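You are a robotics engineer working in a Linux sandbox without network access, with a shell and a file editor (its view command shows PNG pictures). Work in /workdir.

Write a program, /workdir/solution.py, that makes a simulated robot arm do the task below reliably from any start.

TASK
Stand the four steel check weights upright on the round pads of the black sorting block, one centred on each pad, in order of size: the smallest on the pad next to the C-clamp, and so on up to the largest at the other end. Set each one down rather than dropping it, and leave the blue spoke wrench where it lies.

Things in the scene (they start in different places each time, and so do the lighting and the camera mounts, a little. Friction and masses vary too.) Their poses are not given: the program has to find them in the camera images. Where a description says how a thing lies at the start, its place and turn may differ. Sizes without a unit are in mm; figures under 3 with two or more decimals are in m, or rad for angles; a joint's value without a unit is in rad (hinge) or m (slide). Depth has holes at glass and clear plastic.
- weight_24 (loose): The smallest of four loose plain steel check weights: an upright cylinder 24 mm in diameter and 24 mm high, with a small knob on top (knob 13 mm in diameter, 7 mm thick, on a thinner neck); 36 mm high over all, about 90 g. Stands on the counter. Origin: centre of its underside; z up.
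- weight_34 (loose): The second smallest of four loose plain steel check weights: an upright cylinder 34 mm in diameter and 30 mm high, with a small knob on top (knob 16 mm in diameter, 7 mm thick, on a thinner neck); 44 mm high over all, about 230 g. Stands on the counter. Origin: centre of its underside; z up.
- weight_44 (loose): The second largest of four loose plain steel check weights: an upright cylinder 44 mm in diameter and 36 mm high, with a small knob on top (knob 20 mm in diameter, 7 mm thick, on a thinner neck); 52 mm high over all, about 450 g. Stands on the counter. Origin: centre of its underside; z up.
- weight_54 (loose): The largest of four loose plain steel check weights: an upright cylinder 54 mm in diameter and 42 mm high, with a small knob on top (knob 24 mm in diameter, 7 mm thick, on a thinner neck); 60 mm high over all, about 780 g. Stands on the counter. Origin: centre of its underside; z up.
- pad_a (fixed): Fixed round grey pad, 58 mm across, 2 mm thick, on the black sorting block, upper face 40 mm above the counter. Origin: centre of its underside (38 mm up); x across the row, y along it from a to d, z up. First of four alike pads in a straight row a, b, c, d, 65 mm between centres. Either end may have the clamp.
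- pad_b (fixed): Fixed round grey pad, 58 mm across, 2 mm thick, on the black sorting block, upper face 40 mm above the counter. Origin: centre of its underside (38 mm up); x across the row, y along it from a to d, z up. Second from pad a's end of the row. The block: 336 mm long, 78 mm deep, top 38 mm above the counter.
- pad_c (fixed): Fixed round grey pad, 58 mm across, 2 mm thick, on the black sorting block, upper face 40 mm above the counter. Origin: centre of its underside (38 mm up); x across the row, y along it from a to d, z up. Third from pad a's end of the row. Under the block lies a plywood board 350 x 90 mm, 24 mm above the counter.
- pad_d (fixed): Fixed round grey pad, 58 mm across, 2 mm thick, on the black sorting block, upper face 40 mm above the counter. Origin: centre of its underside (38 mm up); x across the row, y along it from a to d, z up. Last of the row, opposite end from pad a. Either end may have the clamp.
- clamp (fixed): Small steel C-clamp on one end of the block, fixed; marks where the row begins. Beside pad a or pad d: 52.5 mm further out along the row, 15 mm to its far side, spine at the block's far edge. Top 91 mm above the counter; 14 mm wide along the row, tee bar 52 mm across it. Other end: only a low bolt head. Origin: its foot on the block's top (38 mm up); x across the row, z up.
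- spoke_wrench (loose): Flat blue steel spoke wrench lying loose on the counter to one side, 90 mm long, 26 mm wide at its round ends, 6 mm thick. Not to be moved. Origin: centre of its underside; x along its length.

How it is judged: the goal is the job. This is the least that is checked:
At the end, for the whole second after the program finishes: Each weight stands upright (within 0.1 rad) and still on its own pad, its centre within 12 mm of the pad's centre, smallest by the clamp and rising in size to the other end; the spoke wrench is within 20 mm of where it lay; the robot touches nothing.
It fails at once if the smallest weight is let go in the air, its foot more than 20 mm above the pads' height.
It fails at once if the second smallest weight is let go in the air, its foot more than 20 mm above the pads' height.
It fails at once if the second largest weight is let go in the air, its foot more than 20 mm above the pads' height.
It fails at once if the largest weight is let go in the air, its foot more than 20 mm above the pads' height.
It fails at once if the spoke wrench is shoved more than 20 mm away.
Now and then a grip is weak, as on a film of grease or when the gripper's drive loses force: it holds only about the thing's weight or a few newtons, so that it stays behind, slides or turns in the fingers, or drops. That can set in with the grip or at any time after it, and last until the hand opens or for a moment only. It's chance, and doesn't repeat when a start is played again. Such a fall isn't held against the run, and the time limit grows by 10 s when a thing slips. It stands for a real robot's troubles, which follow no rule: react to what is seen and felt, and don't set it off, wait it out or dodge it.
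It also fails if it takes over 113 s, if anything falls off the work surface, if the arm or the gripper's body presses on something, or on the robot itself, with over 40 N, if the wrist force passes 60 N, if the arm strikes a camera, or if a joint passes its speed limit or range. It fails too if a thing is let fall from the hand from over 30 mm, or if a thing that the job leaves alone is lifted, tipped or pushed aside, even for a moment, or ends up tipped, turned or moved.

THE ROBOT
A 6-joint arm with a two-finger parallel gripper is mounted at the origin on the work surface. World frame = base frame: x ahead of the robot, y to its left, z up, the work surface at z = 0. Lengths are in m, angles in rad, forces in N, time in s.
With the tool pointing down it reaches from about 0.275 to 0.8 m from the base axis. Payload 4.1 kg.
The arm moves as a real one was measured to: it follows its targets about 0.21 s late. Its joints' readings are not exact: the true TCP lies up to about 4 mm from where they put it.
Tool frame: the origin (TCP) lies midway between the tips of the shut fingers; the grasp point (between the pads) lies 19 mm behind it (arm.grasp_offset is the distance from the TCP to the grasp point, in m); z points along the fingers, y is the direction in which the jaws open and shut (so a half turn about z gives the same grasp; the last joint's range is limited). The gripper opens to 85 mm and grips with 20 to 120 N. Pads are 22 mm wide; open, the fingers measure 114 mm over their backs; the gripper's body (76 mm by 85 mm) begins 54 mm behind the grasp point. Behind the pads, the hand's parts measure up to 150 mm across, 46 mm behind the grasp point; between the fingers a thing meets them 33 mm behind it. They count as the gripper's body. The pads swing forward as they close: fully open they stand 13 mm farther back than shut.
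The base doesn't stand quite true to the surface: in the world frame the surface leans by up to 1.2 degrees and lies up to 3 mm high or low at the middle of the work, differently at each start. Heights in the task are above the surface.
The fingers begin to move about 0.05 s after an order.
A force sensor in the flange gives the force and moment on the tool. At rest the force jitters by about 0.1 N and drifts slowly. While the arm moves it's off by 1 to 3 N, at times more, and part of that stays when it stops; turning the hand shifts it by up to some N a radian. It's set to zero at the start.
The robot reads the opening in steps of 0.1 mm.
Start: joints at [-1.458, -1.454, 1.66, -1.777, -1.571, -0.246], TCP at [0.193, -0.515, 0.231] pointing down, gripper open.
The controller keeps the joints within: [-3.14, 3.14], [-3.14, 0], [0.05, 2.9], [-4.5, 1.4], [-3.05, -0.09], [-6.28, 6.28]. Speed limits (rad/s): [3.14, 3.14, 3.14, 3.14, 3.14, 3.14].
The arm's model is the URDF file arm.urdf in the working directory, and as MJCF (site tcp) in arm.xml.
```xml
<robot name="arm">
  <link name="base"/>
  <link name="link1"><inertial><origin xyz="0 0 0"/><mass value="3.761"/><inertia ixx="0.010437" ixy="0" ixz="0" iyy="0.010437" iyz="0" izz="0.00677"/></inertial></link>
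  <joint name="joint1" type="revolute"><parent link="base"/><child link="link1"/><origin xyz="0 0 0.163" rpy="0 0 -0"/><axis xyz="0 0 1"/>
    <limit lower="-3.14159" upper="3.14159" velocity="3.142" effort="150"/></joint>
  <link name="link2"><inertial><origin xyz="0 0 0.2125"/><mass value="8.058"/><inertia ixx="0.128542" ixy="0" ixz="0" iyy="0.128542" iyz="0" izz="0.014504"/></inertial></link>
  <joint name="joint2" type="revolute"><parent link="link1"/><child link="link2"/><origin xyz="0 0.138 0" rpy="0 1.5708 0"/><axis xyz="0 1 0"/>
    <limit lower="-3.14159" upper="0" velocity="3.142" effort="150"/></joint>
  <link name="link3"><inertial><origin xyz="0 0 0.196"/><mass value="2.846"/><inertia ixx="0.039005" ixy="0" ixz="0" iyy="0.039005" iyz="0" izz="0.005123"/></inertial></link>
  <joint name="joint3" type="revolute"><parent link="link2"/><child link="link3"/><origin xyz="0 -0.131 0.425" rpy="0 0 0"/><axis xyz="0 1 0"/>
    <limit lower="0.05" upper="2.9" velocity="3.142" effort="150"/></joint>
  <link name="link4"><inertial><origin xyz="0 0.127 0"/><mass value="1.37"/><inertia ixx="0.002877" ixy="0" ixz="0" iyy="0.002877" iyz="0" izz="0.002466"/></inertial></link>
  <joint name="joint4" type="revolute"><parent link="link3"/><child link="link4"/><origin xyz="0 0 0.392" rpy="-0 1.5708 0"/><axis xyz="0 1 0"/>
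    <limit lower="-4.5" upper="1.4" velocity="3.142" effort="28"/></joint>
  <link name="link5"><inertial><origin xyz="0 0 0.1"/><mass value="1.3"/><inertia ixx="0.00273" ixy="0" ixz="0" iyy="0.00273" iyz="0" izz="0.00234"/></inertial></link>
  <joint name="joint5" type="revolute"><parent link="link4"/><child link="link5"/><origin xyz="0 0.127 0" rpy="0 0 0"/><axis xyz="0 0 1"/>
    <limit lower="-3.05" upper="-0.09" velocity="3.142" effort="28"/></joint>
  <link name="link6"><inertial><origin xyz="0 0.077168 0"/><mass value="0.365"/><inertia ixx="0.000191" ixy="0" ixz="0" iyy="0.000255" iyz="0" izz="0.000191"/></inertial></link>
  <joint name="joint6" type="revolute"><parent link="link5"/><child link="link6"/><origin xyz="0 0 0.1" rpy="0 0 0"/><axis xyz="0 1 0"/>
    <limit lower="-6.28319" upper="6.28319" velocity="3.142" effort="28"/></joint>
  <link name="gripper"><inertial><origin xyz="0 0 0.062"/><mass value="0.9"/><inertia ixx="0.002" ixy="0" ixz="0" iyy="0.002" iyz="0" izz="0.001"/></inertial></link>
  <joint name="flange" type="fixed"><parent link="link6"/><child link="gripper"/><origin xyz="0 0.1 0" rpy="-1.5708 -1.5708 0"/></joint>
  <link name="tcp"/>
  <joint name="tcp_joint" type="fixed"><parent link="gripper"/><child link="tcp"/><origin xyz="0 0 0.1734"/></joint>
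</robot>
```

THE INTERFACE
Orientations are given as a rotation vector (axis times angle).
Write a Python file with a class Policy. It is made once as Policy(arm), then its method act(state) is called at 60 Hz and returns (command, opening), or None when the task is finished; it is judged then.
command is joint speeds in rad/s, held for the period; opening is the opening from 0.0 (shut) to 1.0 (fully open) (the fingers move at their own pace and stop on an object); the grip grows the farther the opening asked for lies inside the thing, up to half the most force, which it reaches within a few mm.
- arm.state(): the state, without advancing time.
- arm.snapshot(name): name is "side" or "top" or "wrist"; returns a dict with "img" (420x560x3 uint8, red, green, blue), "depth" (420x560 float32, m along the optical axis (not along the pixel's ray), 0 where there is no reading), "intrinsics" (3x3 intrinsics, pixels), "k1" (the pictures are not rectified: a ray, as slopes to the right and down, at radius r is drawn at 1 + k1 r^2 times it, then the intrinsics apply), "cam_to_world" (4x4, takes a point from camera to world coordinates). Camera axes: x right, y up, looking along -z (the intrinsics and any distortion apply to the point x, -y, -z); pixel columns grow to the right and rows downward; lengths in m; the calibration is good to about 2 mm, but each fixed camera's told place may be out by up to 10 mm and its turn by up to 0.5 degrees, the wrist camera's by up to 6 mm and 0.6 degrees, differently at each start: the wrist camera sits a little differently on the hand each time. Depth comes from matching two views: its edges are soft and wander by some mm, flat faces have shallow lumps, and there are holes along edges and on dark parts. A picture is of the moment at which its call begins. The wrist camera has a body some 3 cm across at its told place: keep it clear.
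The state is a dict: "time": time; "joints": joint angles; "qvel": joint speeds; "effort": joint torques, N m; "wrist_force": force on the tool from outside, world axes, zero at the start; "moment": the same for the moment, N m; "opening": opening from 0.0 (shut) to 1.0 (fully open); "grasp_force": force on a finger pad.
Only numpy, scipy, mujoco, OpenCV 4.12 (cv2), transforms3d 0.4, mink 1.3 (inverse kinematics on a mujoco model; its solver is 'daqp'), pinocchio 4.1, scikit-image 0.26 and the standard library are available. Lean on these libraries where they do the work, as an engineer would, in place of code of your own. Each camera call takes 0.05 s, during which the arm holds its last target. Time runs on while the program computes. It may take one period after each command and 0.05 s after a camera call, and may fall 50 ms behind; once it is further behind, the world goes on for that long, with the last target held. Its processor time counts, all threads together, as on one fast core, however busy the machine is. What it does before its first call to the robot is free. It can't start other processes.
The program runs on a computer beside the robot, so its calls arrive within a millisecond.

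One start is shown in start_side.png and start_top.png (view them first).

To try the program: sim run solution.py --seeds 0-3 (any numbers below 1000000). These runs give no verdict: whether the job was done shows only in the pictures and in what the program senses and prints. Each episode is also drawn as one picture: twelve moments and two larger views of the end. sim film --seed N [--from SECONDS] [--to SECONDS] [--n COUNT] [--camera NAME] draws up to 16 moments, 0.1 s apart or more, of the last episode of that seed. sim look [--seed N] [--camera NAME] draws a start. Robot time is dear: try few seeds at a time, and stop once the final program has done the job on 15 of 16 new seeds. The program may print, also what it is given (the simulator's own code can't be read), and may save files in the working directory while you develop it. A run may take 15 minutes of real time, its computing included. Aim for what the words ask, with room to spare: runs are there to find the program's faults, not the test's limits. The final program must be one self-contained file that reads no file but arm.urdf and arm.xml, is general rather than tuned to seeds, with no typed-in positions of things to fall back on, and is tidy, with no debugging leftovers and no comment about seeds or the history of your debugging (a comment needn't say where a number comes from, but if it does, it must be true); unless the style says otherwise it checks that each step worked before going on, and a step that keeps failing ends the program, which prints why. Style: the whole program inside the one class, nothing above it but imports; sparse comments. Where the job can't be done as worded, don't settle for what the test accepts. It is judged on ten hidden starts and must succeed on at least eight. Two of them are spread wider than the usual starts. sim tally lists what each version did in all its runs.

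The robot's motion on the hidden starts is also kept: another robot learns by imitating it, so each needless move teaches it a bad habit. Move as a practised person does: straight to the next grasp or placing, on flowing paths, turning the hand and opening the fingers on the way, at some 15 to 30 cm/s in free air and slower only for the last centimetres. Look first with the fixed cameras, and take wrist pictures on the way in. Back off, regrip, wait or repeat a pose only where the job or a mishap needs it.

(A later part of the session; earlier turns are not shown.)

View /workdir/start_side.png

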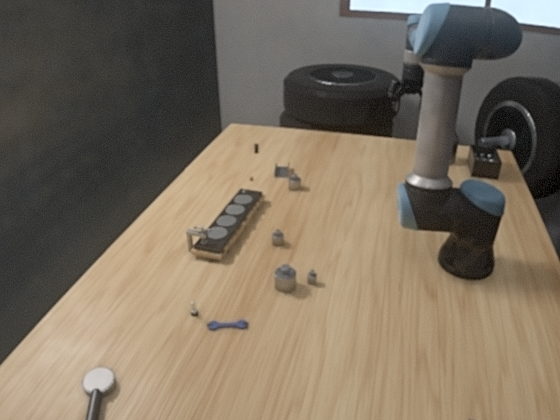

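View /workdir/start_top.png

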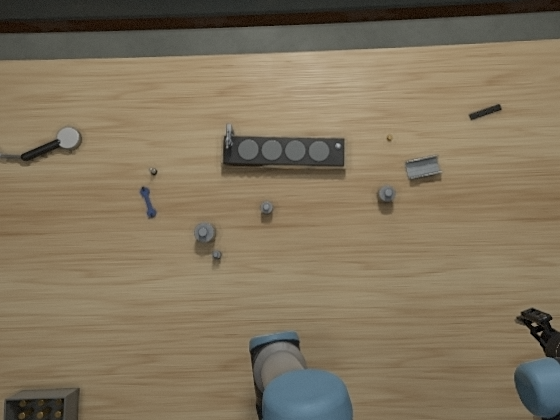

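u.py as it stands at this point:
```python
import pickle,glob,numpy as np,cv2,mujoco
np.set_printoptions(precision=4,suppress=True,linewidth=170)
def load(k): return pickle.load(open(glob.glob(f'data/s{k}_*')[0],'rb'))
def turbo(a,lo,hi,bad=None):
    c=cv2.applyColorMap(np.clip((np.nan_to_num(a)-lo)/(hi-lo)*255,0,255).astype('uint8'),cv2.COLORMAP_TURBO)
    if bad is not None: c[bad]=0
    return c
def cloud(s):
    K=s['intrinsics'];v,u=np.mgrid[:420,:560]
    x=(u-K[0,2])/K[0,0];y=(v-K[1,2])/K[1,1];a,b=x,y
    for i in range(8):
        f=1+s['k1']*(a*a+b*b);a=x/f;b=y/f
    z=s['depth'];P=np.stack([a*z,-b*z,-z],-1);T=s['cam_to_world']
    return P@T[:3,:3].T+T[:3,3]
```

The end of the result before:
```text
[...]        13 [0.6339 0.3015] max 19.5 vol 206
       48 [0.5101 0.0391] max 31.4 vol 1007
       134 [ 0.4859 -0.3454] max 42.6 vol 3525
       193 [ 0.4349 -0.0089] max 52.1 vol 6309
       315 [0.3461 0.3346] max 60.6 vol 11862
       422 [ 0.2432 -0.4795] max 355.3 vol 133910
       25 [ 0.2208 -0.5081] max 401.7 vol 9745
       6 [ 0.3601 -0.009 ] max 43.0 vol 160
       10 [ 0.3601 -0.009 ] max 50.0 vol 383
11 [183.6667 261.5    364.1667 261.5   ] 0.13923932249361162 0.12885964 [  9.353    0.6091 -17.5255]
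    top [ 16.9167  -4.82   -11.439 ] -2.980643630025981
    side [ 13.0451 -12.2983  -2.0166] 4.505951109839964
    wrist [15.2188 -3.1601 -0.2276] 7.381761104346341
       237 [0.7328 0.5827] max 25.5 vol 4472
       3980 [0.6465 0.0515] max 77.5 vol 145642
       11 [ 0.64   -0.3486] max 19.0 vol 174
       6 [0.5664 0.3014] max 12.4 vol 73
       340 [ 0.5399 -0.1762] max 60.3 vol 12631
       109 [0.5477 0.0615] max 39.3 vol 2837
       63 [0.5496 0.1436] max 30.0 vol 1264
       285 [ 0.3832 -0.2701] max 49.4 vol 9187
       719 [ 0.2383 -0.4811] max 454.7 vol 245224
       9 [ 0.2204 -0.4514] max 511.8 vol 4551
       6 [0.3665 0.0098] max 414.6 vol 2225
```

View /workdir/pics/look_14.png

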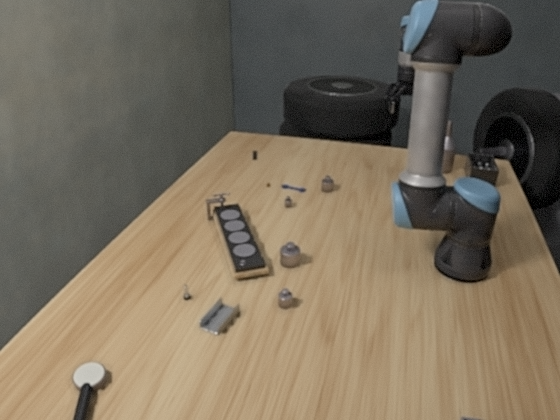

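```bash
cd /workdir; cat > ex.py <<'E'
import pickle, os, numpy as np, mujoco, cv2
from scipy import ndimage as nd
from scipy.spatial.transform import Rotation as Ro
def cloud(s):
    K=s['intrinsics'];v,u=np.mgrid[:420,:560]
    x=(u-K[0,2])/K[0,0];y=(v-K[1,2])/K[1,1];a,b=x,y
    for i in range(3):
        f=1+s['k1']*(a*a+b*b);a=x/f;b=y/f
    z=s['depth'];P=np.stack([a*z,-b*z,-z],-1);T=s['cam_to_world']
    return P@T[:3,:3].T+T[:3,3]
def plane(P):
    A=np.c_[P[:,:2],np.ones(len(P))];c=np.array([0,0,np.median(P[:,2])])
    for t in (.02,.008,.004,.004):
        k=abs(A@c-P[:,2])<t;c=np.linalg.lstsq(A[k],P[k,2],rcond=None)[0]
    return c
class Policy:
    def __init__(s, arm):
        s.arm=arm;s.m=mujoco.MjModel.from_xml_path('arm.xml');s.d=mujoco.MjData(s.m)
        s.g=s.run();s.log=[];s.pics=[];s.op=1.;s.q=None
    def fk(s,q):
        s.d.qpos[:]=q;mujoco.mj_kinematics(s.m,s.d);mujoco.mj_comPos(s.m,s.d)
        return s.d.site_xpos[0].copy(),s.d.site_xmat[0].reshape(3,3).copy()
    def act(s, st):
        s.st=st
        if s.q is None:
            s.q=st['joints'].copy();p,R=s.fk(s.q);s.x=np.r_[p,np.arctan2(R[1,0],R[0,0])]
        try: next(s.g)
        except StopIteration:
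            pickle.dump((s.log,s.pics),open('data/e%d.pkl'%len([f for f in os.listdir('data') if f[0]=='e']),'wb'));return None
        q=s.q.copy();Rt=Ro.from_euler('z',s.x[3]).as_matrix()@np.diag([1,-1,-1])
        for i in range(2):
            p,R=s.fk(q);J=np.zeros((6,6));mujoco.mj_jacSite(s.m,s.d,J[:3],J[3:],0)
            q+=np.linalg.solve(J,np.r_[s.x[:3]-p,Ro.from_matrix(Rt@R.T).as_rotvec()])
        v=(q-s.q)*60;s.q=q
        s.log.append(dict(st,qc=q.copy(),x=s.x.copy(),p=s.fk(st['joints'])[0],op=s.op))
        return v,s.op
    def snap(s,tag,n='wrist'):
        st=s.arm.state();d=s.arm.snapshot(n);d['tag']=tag;d['st']=st;d['tcp']=s.fk(st['joints']);s.pics.append(d);return d
    def go(s,x,T,w=0,snap=None):
        a=s.x.copy();n=int(T*60)
        for i in range(1,n+1):
            t=i/n;s.x=a+(np.array(x)-a)*t**3*(10-15*t+6*t*t)
            if snap and i==int(n*.6): s.snap(snap)
            yield
        for i in range(int(w*60)): yield
    def run(s):
        s.snap('start');t=s.snap('top','top');P=cloud(t);ok=(t['depth']>0)&(abs(P[...,2])<.04)&(P[...,0]>.25)&(P[...,0]<.8)&(abs(P[...,1])<.5)
        c=plane(P[ok][::7]);h=P[...,2]-P[...,:2]@c[:2]-c[2];h[t['depth']==0]=0;h=cv2.medianBlur(h.astype('f4'),3)
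        L,n=nd.label((h>.012)&(P[...,0]>.29)&(P[...,0]<.7)&(abs(P[...,1])<.42))
        o=sorted([(h[L==i].sum(),*P[L==i].mean(0)[:2]) for i in range(1,n+1)])[::-1]
        w=np.array(o[1][1:]);z=c@np.r_[w,1];b=np.array(o[0][1:])
        yield from s.go([*w,z+.11,-1.57],3,.6,'mv');s.snap('a')
        yield from s.go([*w,z+.11,0],1.5,.6);s.snap('b')
        yield from s.go([*w,z+.11,1.57],1.5,.6);p=s.snap('c')
        yield from s.go([*w,z+.11,-1.57],2.5,.1)
        W=[]
        for p in (s.pics[-1],s.pics[-3]):
            P=cloud(p);k=(np.linalg.norm(P[...,:2]-w,axis=-1)<.04)&(p['depth']>0)&(P[...,2]<z+.08)
            Q=P[k];top=np.percentile(Q[:,2],98);W.append(np.r_[Q[Q[:,2]>top-.003].mean(0)])
        print(W);w=np.mean(W,0)[:2];z=np.mean(W,0)[2]-.06
        yield from s.go([*w,z+.02,-1.57],1,.4,'down');s.snap('open')
        s.op=.5
        yield from s.go(s.x,.8);s.snap('held0')
        yield from s.go([*w,z+.1,-1.57],.8,.3);s.snap('held1')
        yield from s.go([*b,z+.11,-1.57],1.2,.3,'carry');s.snap('held2')
        yield from s.go([*w,z+.11,-1.57],1.2)
        yield from s.go([*w,z+.026,-1.57],.8,.4)
        f0=s.st['wrist_force'][2]
        for i in range(200):
            s.x[2]-=.008/60
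            if s.st['wrist_force'][2]-f0>4: break
            yield
        yield from s.go(s.x,.6)
        s.op=1
        yield from s.go(s.x,.6)
        yield from s.go([*w,z+.11,-1.57],.8,.3);s.snap('end')
E
sim run ex.py --seeds 4-4; cat > v.py <<'E'
from u import *
log,pics=pickle.load(open('data/e0.pkl','rb'))
for i,l in enumerate(log):
    if (i<200 and i%8==0) or (l['time']>12 and i%4==0): print('%.3f'%l['time'],l['x'][:3]*1e3,(l['p']-l['x'][:3])*1e3,l['wrist_force'].round(1),'%.1f %.1f'%(l['opening']*85,l['grasp_force']))
ps=[p for p in pics if p['tag'] in('mv','a','down','open','held0','held1','carry','held2')]
t=[np.hstack([p['img'][...,::-1],turbo(cloud(p)[...,2],-.01,.15,p['depth']==0)]) for p in ps]
cv2.imwrite('pics/m.png',np.vstack([np.hstack(t[i:i+2]) for i in range(0,8,2)]))
E
python v.py
```

View /workdir/pics/m.png

```text
seed 4: ran (22.87 s, 0.17 s of it while the program computed)
  peaks (forces smoothed over 0.04 s; joint_speed as a share of its limit): {'wrist_N': 34.79, 'joint_speed': 0.73}
  printed:
    [array([0.35766101, 0.23919692, 0.0563221 ]), array([0.35566018, 0.23927437, 0.05628905])]
seed 4 drawn, picture: /workdir/pics/film_13_4.png
1 run
0.000 [ 193.1368 -514.9543  231.3051] [-0.0003 -0.0013  0.0002] [0. 0. 0.] 85.0 0.0
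0.342 [ 193.3256 -514.0826  231.1596] [-0.1841 -0.8596  0.1423] [ 0.2 -0.2 -0.1] 85.0 0.0
0.475 [ 194.3244 -509.4712  230.3898] [-1.0734 -4.9597  0.8223] [-0.   0.1  0. ] 85.0 0.0
0.608 [ 196.6499 -498.7342  228.5974] [ -2.8123 -12.8534   2.0704] [ 0.4 -0.7  0.2] 85.0 0.0
0.742 [ 200.6329 -480.3443  225.5275] [ -5.1786 -23.8949   3.9641] [ 0.1 -0.6  0.1] 85.0 0.0
0.875 [ 206.4386 -453.5392  221.0527] [ -7.9183 -36.8615   6.1914] [ 0.9  0.3 -0. ] 85.0 0.0
1.008 [ 214.0868 -418.2268  215.1578] [-10.7525 -50.6407   8.6456] [-0.1 -0.4 -0.6] 85.0 0.0
1.142 [ 223.4726 -374.8917  207.9237] [-13.4193 -64.1776  11.1676] [-0.5  0.5  0.3] 85.0 0.0
1.275 [ 234.3867 -324.5009  199.5116] [-15.6914 -76.5605  13.5704] [ 0.1 -0.2  0. ] 85.0 0.0
1.408 [ 246.5354 -268.4094  190.148 ] [-17.3854 -87.0337  15.6732] [ 1.5 -0.8 -1.1] 85.0 0.0
1.542 [ 259.5616 -208.2664  180.108 ] [-18.3651 -95.0429  17.2893] [ 0.2 -1.8 -1.3] 85.0 0.0
1.675 [ 273.0648 -145.9212  169.7003] [ -18.5483 -100.2508   18.2042] [-0.9  0.7  1. ] 85.0 0.0
1.808 [286.6215 -83.3288 159.2514] [ -18.0039 -102.5064   18.3107] [ 1.8  1.  -0.2] 85.0 0.0
1.942 [299.8058 -22.4562 149.0896] [ -16.9719 -101.8599   17.6894] [-0.4 -1.1  1.7] 85.0 0.0
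2.125 [312.2094  34.8122 139.5295] [-12.7552 -80.4428  13.5346] [-1.6  1.9  1.2] 85.0 0.0
2.258 [323.4625  86.7684 130.8561] [-14.3875 -85.054   14.2961] [-0.3 -0.3 -0.8] 85.0 0.0
2.392 [333.2536 131.9748 123.3096] [-13.4122 -80.6505  13.7145] [ 0.2  0.5 -1.2] 85.0 0.0
2.525 [341.3505 169.3587 117.0689] [-11.6242 -70.5482  12.2732] [-1.   0.8  0.6] 85.0 0.0
2.658 [347.6202 198.3062 112.2365] [ -9.5952 -57.5176  10.2037] [-0.1  1.3  1.1] 85.0 0.0
2.792 [352.0494 218.7562 108.8226] [ -7.4294 -43.3521   7.7667] [-1.5  1.5 -0.1] 85.0 0.0
2.925 [354.7651 231.2948 106.7295] [ -5.2113 -29.4581   5.2812] [0.1 3.3 1.5] 85.0 0.0
3.058 [356.0548 237.249  105.7355] [ -3.1265 -17.1656   3.051 ] [ 0.1  1.4 -0.8] 85.0 0.0
3.192 [356.3867 238.7815 105.4797] [-1.4582 -7.8198  1.3648] [0.6 1.5 0.1] 85.0 0.0
3.325 [356.394  238.8155 105.474 ] [-0.5219 -2.6829  0.4482] [0.2 1.1 0.6] 85.0 0.0
3.458 [356.394  238.8155 105.474 ] [-0.1657 -0.827   0.1345] [ 0.5  1.2 -0. ] 85.0 0.0
12.058 [356.6606 239.2356  16.3056] [-0.0081 -0.0255  2.6371] [-0.8  1.5 -0.2] 85.0 0.0
12.125 [356.6606 239.2356  16.3056] [-0.0221 -0.0159  1.4532] [-0.5  1.8 -0.2] 85.0 0.0
12.192 [356.6606 239.2356  16.3056] [-0.0242 -0.0148  0.7785] [-0.5  1.8  0.1] 85.0 0.0
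12.258 [356.6606 239.2356  16.3056] [-0.0134 -0.0118  0.419 ] [-0.1  2.4  0.2] 85.0 0.0
12.325 [356.6606 239.2356  16.3056] [-0.0143 -0.0069  0.2196] [-0.2  1.7  0.5] 85.0 0.0
12.442 [356.6606 239.2356  16.3056] [-0.0006 -0.0031  0.0763] [-0.4  1.8  0.2] 83.7 0.0
12.508 [356.6606 239.2356  16.3056] [-0.004  -0.004   0.0381] [0.1 1.5 0.5] 75.1 0.0
12.575 [356.6606 239.2356  16.3056] [ 0.0016 -0.0025  0.0214] [0.2 1.9 0.5] 65.9 0.0
12.642 [356.6606 239.2356  16.3056] [ 0.0028 -0.0021  0.0158] [-0.5  1.8  0.2] 56.3 0.0
12.708 [356.6606 239.2356  16.3056] [0.2686 0.1336 0.3779] [-3.7  0.8 10.9] 52.3 60.7
12.775 [356.6606 239.2356  16.3056] [0.2571 0.1304 0.3809] [-3.   1.1 11.1] 52.2 60.7
12.842 [356.6606 239.2356  16.3056] [0.2506 0.1286 0.3766] [-3.   0.8 11.2] 52.2 60.7
12.908 [356.6606 239.2356  16.3056] [0.2497 0.1317 0.3766] [-3.1  0.8 11.2] 52.2 60.7
12.975 [356.6606 239.2356  16.3056] [0.2545 0.1331 0.3827] [-2.9  0.6 11.3] 52.2 60.7
13.042 [356.6606 239.2356  16.3056] [0.2528 0.1326 0.3778] [-2.8  0.8 11.3] 52.2 60.7
13.108 [356.6606 239.2356  16.3056] [0.2528 0.1326 0.3778] [-3.1  0.7 11. ] 52.2 60.7
13.175 [356.6606 239.2356  16.3126] [0.2537 0.1295 0.3708] [-3.1  0.6 10.8] 52.2 60.7
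13.292 [356.6606 239.2356  17.0744] [ 0.2594  0.1345 -0.3867] [-3.   1.1 10.9] 52.2 60.7
13.358 [356.6606 239.2356  20.2071] [ 0.2369  0.1231 -3.4872] [-1.9  1.3  7.6] 52.2 61.1
13.425 [356.6606 239.2356  26.4413] [-0.0033  0.0217 -9.4876] [ 0.   2.1 -6.8] 52.2 63.8
13.492 [356.6606 239.2356  35.6395] [ -0.5144  -0.1523 -17.4215] [-0.7  1.5 -7.3] 52.2 63.8
13.558 [356.6606 239.2356  47.0278] [ -0.5712  -0.1784 -25.2978] [-0.4  1.6 -8. ] 52.2 63.8
13.625 [356.6606 239.2356  59.427 ] [ -0.5123  -0.1619 -31.8239] [-0.9  2.7 -8.5] 52.2 63.8
13.692 [356.6606 239.2356  71.4843] [ -0.3623  -0.1198 -35.7664] [-0.7  2.5 -7.2] 52.2 63.8
13.758 [356.6606 239.2356  81.9051] [ -0.1547  -0.0565 -36.3567] [-1.7  0.5 -7.5] 52.2 63.8
13.825 [356.6606 239.2356  89.6837] [  0.0443   0.0095 -33.4424] [ 0.1  0.8 -6.6] 52.2 63.8
13.892 [356.6606 239.2356  94.3355] [  0.1854   0.0542 -27.5492] [ 0.3  1.9 -6.6] 52.2 63.8
13.958 [356.6606 239.2356  96.1281] [  0.2365   0.0736 -19.9631] [-1.1  1.5 -5.5] 52.2 63.8
14.025 [356.6606 239.2356  96.3056] [  0.1913   0.066  -12.7197] [-1.6  1.7 -5.3] 52.2 63.8
14.092 [356.6606 239.2356  96.3056] [ 0.0771  0.034  -7.583 ] [ 0.6  2.4 -6.1] 52.2 63.8
14.158 [356.6606 239.2356  96.3056] [-0.0699 -0.0073 -4.4424] [ 0.1  1.8 -6.3] 52.2 63.8
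14.225 [356.6606 239.2356  96.3056] [-0.1901 -0.0461 -2.637 ] [-0.3  1.5 -6.5] 52.2 63.8
14.292 [356.6606 239.2356  96.3056] [-0.2719 -0.0775 -1.6339] [-0.7  1.3 -7.2] 52.2 63.8
14.408 [356.851  239.0429  96.3124] [-0.5412  0.0965 -0.8487] [-0.1  1.7 -6.6] 52.2 63.8
14.475 [358.8762 236.9924  96.3846] [-2.5687  2.1158 -0.7334] [-0.4  1.4 -6.3] 52.2 63.8
14.542 [364.5083 231.2902  96.5854] [-7.9721  7.5875 -0.8167] [-1.3  2.  -6.6] 52.2 63.8
14.608 [374.7523 220.9187  96.9508] [-17.1013  16.8093  -1.098 ] [-1.3  2.1 -6.2] 52.2 63.8
14.675 [389.9453 205.5364  97.4926] [-29.1214  29.0424  -1.4919] [-2.5  3.7 -6.7] 52.2 63.8
14.742 [409.8637 185.37    98.2029] [-42.7672  43.0658  -1.9904] [-3.1  2.6 -7. ] 52.2 63.8
14.808 [433.8296 161.1056  99.0576] [-56.5002  57.52    -2.4113] [-3.1  1.7 -6. ] 52.2 63.8
14.875 [460.8181 133.781  100.0201] [-68.9638  71.0194  -2.7771] [-0.8  3.4 -8.2] 52.2 63.8
14.942 [489.5637 104.6774 101.0453] [-78.9737  82.3481  -3.0059] [-3.4  3.7 -7.7] 52.2 63.8
15.008 [518.6674  75.2112 102.0832] [-85.6453  90.4673  -3.054 ] [-1.1  2.1 -6.6] 52.2 63.8
15.075 [546.7034  46.826  103.0831] [-88.4177  94.5752  -2.8884] [-3.2  2.6 -8.6] 52.2 63.8
15.192 [572.3263  20.884  103.9968] [-69.5132  76.0574  -1.904 ] [ 1.7  0.1 -7.8] 52.2 63.8
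15.258 [594.3774  -1.4417 104.7833] [-70.7547  76.446   -2.1528] [-0.   0.9 -4.6] 52.2 63.8
15.325 [611.992  -19.2756 105.4114] [-66.7821  72.1091  -1.9642] [ 1.6  1.2 -8.1] 52.2 63.8
15.392 [624.7059 -32.1479 105.8649] [-58.0191  62.953   -1.5708] [ 2.5 -0.8 -6. ] 52.2 63.8
15.458 [632.5625 -40.1023 106.145 ] [-46.276   50.4685  -1.225 ] [-0.8  1.2 -5. ] 52.2 63.8
15.525 [636.2196 -43.805  106.2755] [-33.4888  36.6546  -0.9888] [ 0.6 -0.9 -6.2] 52.2 63.8
15.592 [637.0562 -44.652  106.3053] [-21.7092  23.7759  -0.8549] [ 1.4  0.2 -6.5] 52.2 63.8
15.658 [637.0636 -44.6595 106.3056] [-12.9817  14.1034  -0.8244] [ 0.6 -0.7 -7.3] 52.2 63.8
15.725 [637.0636 -44.6595 106.3056] [-7.5356  8.0002 -0.8256] [ 0.4 -0.3 -6.2] 52.2 63.8
15.792 [637.0636 -44.6595 106.3056] [-4.3652  4.4487 -0.748 ] [-0.6  0.8 -6. ] 52.2 63.8
15.858 [637.0636 -44.6595 106.3056] [-2.5885  2.4625 -0.7776] [-0.4  0.6 -6.1] 52.2 63.8
15.925 [637.0562 -44.652  106.3056] [-1.5866  1.38   -0.7622] [-0.2  1.  -6.4] 52.2 63.8
16.042 [636.2196 -43.805  106.3056] [ 0.0516 -0.3135 -0.7221] [-0.8  1.5 -6.6] 52.2 63.8
16.108 [632.5625 -40.1023 106.3056] [ 3.8274 -4.1629 -0.7191] [-0.5  1.5 -6.7] 52.2 63.8
16.175 [624.7059 -32.1479 106.3056] [ 11.2236 -11.6333  -0.7122] [-0.6  0.9 -6.4] 52.2 63.8
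16.242 [611.992  -19.2756 106.3056] [ 21.9551 -22.6023  -0.7431] [-0.1  0.4 -6.1] 52.2 63.8
16.308 [594.3774  -1.4417 106.3056] [ 35.0775 -35.8762  -0.7265] [ 1.2 -0.9 -7.1] 52.2 63.8
16.375 [572.3263  20.884  106.3056] [ 49.2123 -50.002   -0.6575] [ 0.8 -0.3 -6.8] 52.2 63.8
16.442 [546.7034  46.826  106.3056] [ 62.9819 -63.4908  -0.5027] [ 1.5 -0.8 -6.5] 52.2 63.8
16.508 [518.6674  75.2112 106.3056] [ 75.1052 -74.9901  -0.2263] [ 1.2 -0.4 -6.3] 52.2 63.8
16.575 [489.5637 104.6774 106.3056] [ 84.4751 -83.4047   0.1362] [ 2.5 -4.8 -7.7] 52.2 63.8
16.642 [460.8181 133.781  106.3056] [ 90.2472 -87.9854   0.5151] [ 3.7 -3.2 -6.8] 52.2 63.8
16.708 [433.8296 161.1056 106.3056] [ 91.8811 -88.3858   0.8265] [ 1.7 -0.7 -7.4] 52.2 63.8
16.775 [409.8637 185.37   106.3056] [ 89.1835 -84.6315   1.002 ] [-0.7  1.4 -5.8] 52.2 63.8
16.842 [389.9453 205.5364 106.3056] [ 82.3327 -77.1136   1.0064] [-3.2  3.3 -5.5] 52.2 63.8
16.908 [374.7523 220.9187 106.3056] [ 71.88   -66.5203   0.8607] [-1.   2.7 -5.2] 52.2 63.8
16.975 [364.5083 231.2902 106.3056] [ 58.7571 -53.8034   0.6278] [-1.4  1.6 -6.4] 52.2 63.8
17.042 [358.8762 236.9924 106.3056] [ 44.2871 -40.1688   0.3698] [-0.2  4.7 -4.5] 52.2 63.8
17.108 [356.851  239.0429 106.3056] [ 30.1647 -27.1086   0.1274] [-2.6  2.8 -7.3] 52.2 63.8
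17.175 [356.6606 239.2356 106.2982] [ 18.4552 -16.4632  -0.0438] [-2.4  3.2 -6.7] 52.2 63.8
17.242 [356.6606 239.2356 105.4983] [10.5392 -9.4397  0.6258] [-0.8  2.2 -6.2] 52.2 63.8
17.308 [356.6606 239.2356 102.209 ] [ 5.7605 -5.2731  3.774 ] [-1.7  2.4 -5.8] 52.2 63.8
17.375 [356.6606 239.2356  95.6631] [ 3.0781 -2.9069  9.7752] [-0.7  1.9 -5.3] 52.2 63.8
17.442 [356.6606 239.2356  86.0049] [ 1.5545 -1.608  17.5667] [-0.4  1.6 -5.6] 52.2 63.8
17.508 [356.6606 239.2356  74.0473] [ 0.8435 -0.8607 25.7105] [-0.4  2.1 -4.6] 52.2 63.8
17.575 [356.6606 239.2356  61.0281] [ 0.5071 -0.4391 32.4988] [ 0.3  2.2 -4.6] 52.2 63.8
17.642 [356.6606 239.2356  48.3679] [ 0.3795 -0.1949 36.537 ] [-0.3 -0.1 -5.9] 52.2 63.8
17.708 [356.6606 239.2356  37.4261] [ 0.3416 -0.0648 37.0476] [ 0.3  1.9 -5.8] 52.2 63.8
17.775 [356.6606 239.2356  29.2585] [ 0.3024 -0.0046 33.9038] [ 1.3  1.5 -5.7] 52.2 63.8
17.842 [356.6606 239.2356  24.3742] [ 0.1966  0.0065 27.696 ] [-1.4  0.2 -6.3] 52.2 63.8
17.908 [356.6606 239.2356  22.4919] [ 0.023  -0.027  19.7703] [-0.8  3.1 -7.6] 52.2 63.8
17.975 [356.6606 239.2356  22.3056] [-0.1774 -0.0832 12.244 ] [-0.2  1.6 -7.5] 52.2 63.8
18.042 [356.6606 239.2356  22.3056] [-0.3407 -0.1239  6.9351] [-0.6  1.  -6.2] 52.2 63.8
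18.108 [356.6606 239.2356  22.3056] [-0.4136 -0.1393  3.7069] [ 0.4  1.6 -6.5] 52.2 63.8
18.175 [356.6606 239.2356  22.3056] [-0.4055 -0.1319  1.9199] [-0.2  0.9 -6.3] 52.2 63.8
18.242 [356.6606 239.2356  22.3056] [-0.4374 -0.1358  0.8508] [-0.3  1.  -6.6] 52.2 63.8
18.308 [356.6606 239.2356  22.3056] [-0.4393 -0.1312  0.2783] [-0.4  1.1 -6.8] 52.2 63.8
18.375 [356.6606 239.2356  22.1722] [-0.4302 -0.1287  0.1037] [-0.3  1.1 -6.4] 52.2 63.8
18.442 [356.6606 239.2356  21.6389] [-0.4301 -0.1236  0.4714] [-0.2  0.9 -6.1] 52.2 63.8
18.508 [356.6606 239.2356  21.1056] [-0.4174 -0.1149  0.8288] [ 0.   1.1 -6. ] 52.2 63.8
18.575 [356.6606 239.2356  20.5722] [-0.4113 -0.1132  1.0697] [-0.9  1.  -6.4] 52.2 63.8
18.642 [356.6606 239.2356  20.0389] [-0.4116 -0.1184  1.2154] [-0.3  1.2 -6.4] 52.2 63.8
18.708 [356.6606 239.2356  19.5056] [-0.4152 -0.1143  1.2975] [-0.3  1.3 -6.4] 52.2 63.8
18.775 [356.6606 239.2356  18.9722] [-0.4149 -0.1193  1.3396] [-0.4  1.2 -6.2] 52.2 63.8
18.842 [356.6606 239.2356  18.4389] [-0.4204 -0.1209  1.3645] [-0.7  1.6 -6.3] 52.2 63.8
18.908 [356.6606 239.2356  17.9056] [-0.4273 -0.1228  1.3707] [-0.5  1.2 -5.9] 52.2 63.8
18.975 [356.6606 239.2356  17.3722] [-0.4256 -0.1223  1.3807] [-0.8  1.2 -6.1] 52.2 63.8
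19.042 [356.6606 239.2356  16.8389] [-0.4264 -0.1225  1.3861] [-0.5  1.3 -5.8] 52.2 63.8
19.108 [356.6606 239.2356  16.3056] [-0.4229 -0.1165  1.3924] [-0.5  1.2 -6.7] 52.2 63.8
19.175 [356.6606 239.2356  15.7722] [-0.4229 -0.1215  1.3898] [-0.4  1.6 -6.4] 52.2 63.8
19.242 [356.6606 239.2356  15.3722] [-0.3043 -0.09    1.3949] [-3.7  0.4  7. ] 52.2 65.3
19.308 [356.6606 239.2356  15.3722] [0.057  0.0487 1.2921] [-5.9 -0.7 17.3] 52.2 66.4
19.375 [356.6606 239.2356  15.3722] [0.3353 0.154  1.2192] [-7.4 -0.9 25.1] 52.2 67.2
19.442 [356.6606 239.2356  15.3722] [0.5146 0.2264 1.1812] [-9.  -1.3 29.1] 52.2 67.7
19.508 [356.6606 239.2356  15.3722] [0.6316 0.2678 1.1691] [-9.3 -1.6 31.4] 52.2 67.9
19.575 [356.6606 239.2356  15.3722] [0.6901 0.2893 1.1532] [-9.5 -1.3 32.7] 52.2 68.0
19.642 [356.6606 239.2356  15.3722] [0.7195 0.3026 1.1492] [-9.5 -1.6 32.7] 52.2 68.1
19.708 [356.6606 239.2356  15.3722] [0.738  0.3078 1.146 ] [-9.6 -1.3 33.6] 52.2 68.2
19.775 [356.6606 239.2356  15.3722] [0.7487 0.3108 1.144 ] [-9.7 -1.7 33.4] 52.2 68.2
19.842 [356.6606 239.2356  15.3722] [0.7564 0.313  1.1428] [-9.4 -1.5 33.6] 52.2 68.2
19.908 [356.6606 239.2356  15.3722] [0.5139 0.2211 0.7831] [-0.7  1.3 -0. ] 55.6 0.0
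19.975 [356.6606 239.2356  15.3722] [0.0682 0.0315 0.1823] [-0.6  1.7  0.3] 65.1 0.0
20.042 [356.6606 239.2356  15.3722] [0.0136 0.0094 0.0531] [-0.1  1.7 -0. ] 74.3 0.0
20.108 [356.6606 239.2356  15.3722] [0.0008 0.0024 0.0139] [-0.5  1.8 -0.2] 82.9 0.0
20.175 [356.6606 239.2356  15.3722] [ 0.0035 -0.0019  0.0053] [-0.   1.6  0.2] 85.0 0.0
20.242 [356.6606 239.2356  15.3722] [ 0.0035 -0.0019  0.0053] [-0.7  1.6 -0.4] 85.0 0.0
20.308 [356.6606 239.2356  15.3722] [-0.0039 -0.0074 -0.0039] [-0.4  1.7  0.1] 85.0 0.0
20.375 [356.6606 239.2356  15.3722] [ 0.0018 -0.0024  0.0004] [-0.4  1.5 -0.1] 85.0 0.0
20.442 [356.6606 239.2356  15.434 ] [ 0.0018 -0.0024 -0.0613] [-0.6  2.1  0.3] 85.0 0.0
20.508 [356.6606 239.2356  16.8319] [-0.0014 -0.0033 -1.4605] [-0.4  1.8 -0. ] 85.0 0.0
20.575 [356.6606 239.2356  21.2393] [-0.0596 -0.0162 -5.7613] [-0.5  1.6  0.3] 85.0 0.0
20.642 [356.6606 239.2356  29.2152] [ -0.0731  -0.0336 -12.9145] [-0.5  1.8 -0.2] 85.0 0.0
20.708 [356.6606 239.2356  40.3978] [ -0.1357  -0.0562 -21.7203] [-0.9  0.8 -0.2] 85.0 0.0
20.775 [356.6606 239.2356  53.7676] [ -0.1256  -0.0585 -30.378 ] [-0.4  1.3 -1. ] 85.0 0.0
20.842 [356.6606 239.2356  67.9102] [ -0.0209  -0.024  -37.1655] [-0.7  1.7 -0.9] 85.0 0.0
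20.908 [356.6606 239.2356  81.28  ] [  0.1861   0.0374 -40.7516] [-0.8  0.4 -0.6] 85.0 0.0
20.975 [356.6606 239.2356  92.4627] [  0.4344   0.1088 -40.4196] [-0.2  0.9 -1.4] 85.0 0.0
21.042 [356.6606 239.2356 100.4385] [  0.6557   0.1811 -36.166 ] [-2.1  1.5 -0.3] 85.0 0.0
21.108 [356.6606 239.2356 104.8459] [  0.7713   0.2237 -28.8282] [-0.9  1.5  0.2] 85.0 0.0
21.175 [356.6606 239.2356 106.2438] [  0.7721   0.229  -20.0519] [-0.7  2.5  0.5] 85.0 0.0
21.242 [356.6606 239.2356 106.3056] [  0.6717   0.2008 -12.313 ] [-1.   1.9  1.1] 85.0 0.0
21.308 [356.6606 239.2356 106.3056] [ 0.5114  0.1609 -7.0866] [0.2 1.8 0.6] 85.0 0.0
21.375 [356.6606 239.2356 106.3056] [ 0.3381  0.1072 -3.9504] [-0.4  1.5  0.6] 85.0 0.0
21.442 [356.6606 239.2356 106.3056] [ 0.208   0.0656 -2.1672] [-0.3  1.4  0.1] 85.0 0.0
21.508 [356.6606 239.2356 106.3056] [ 0.1224  0.0365 -1.1828] [-0.7  2.2 -0.1] 85.0 0.0
```

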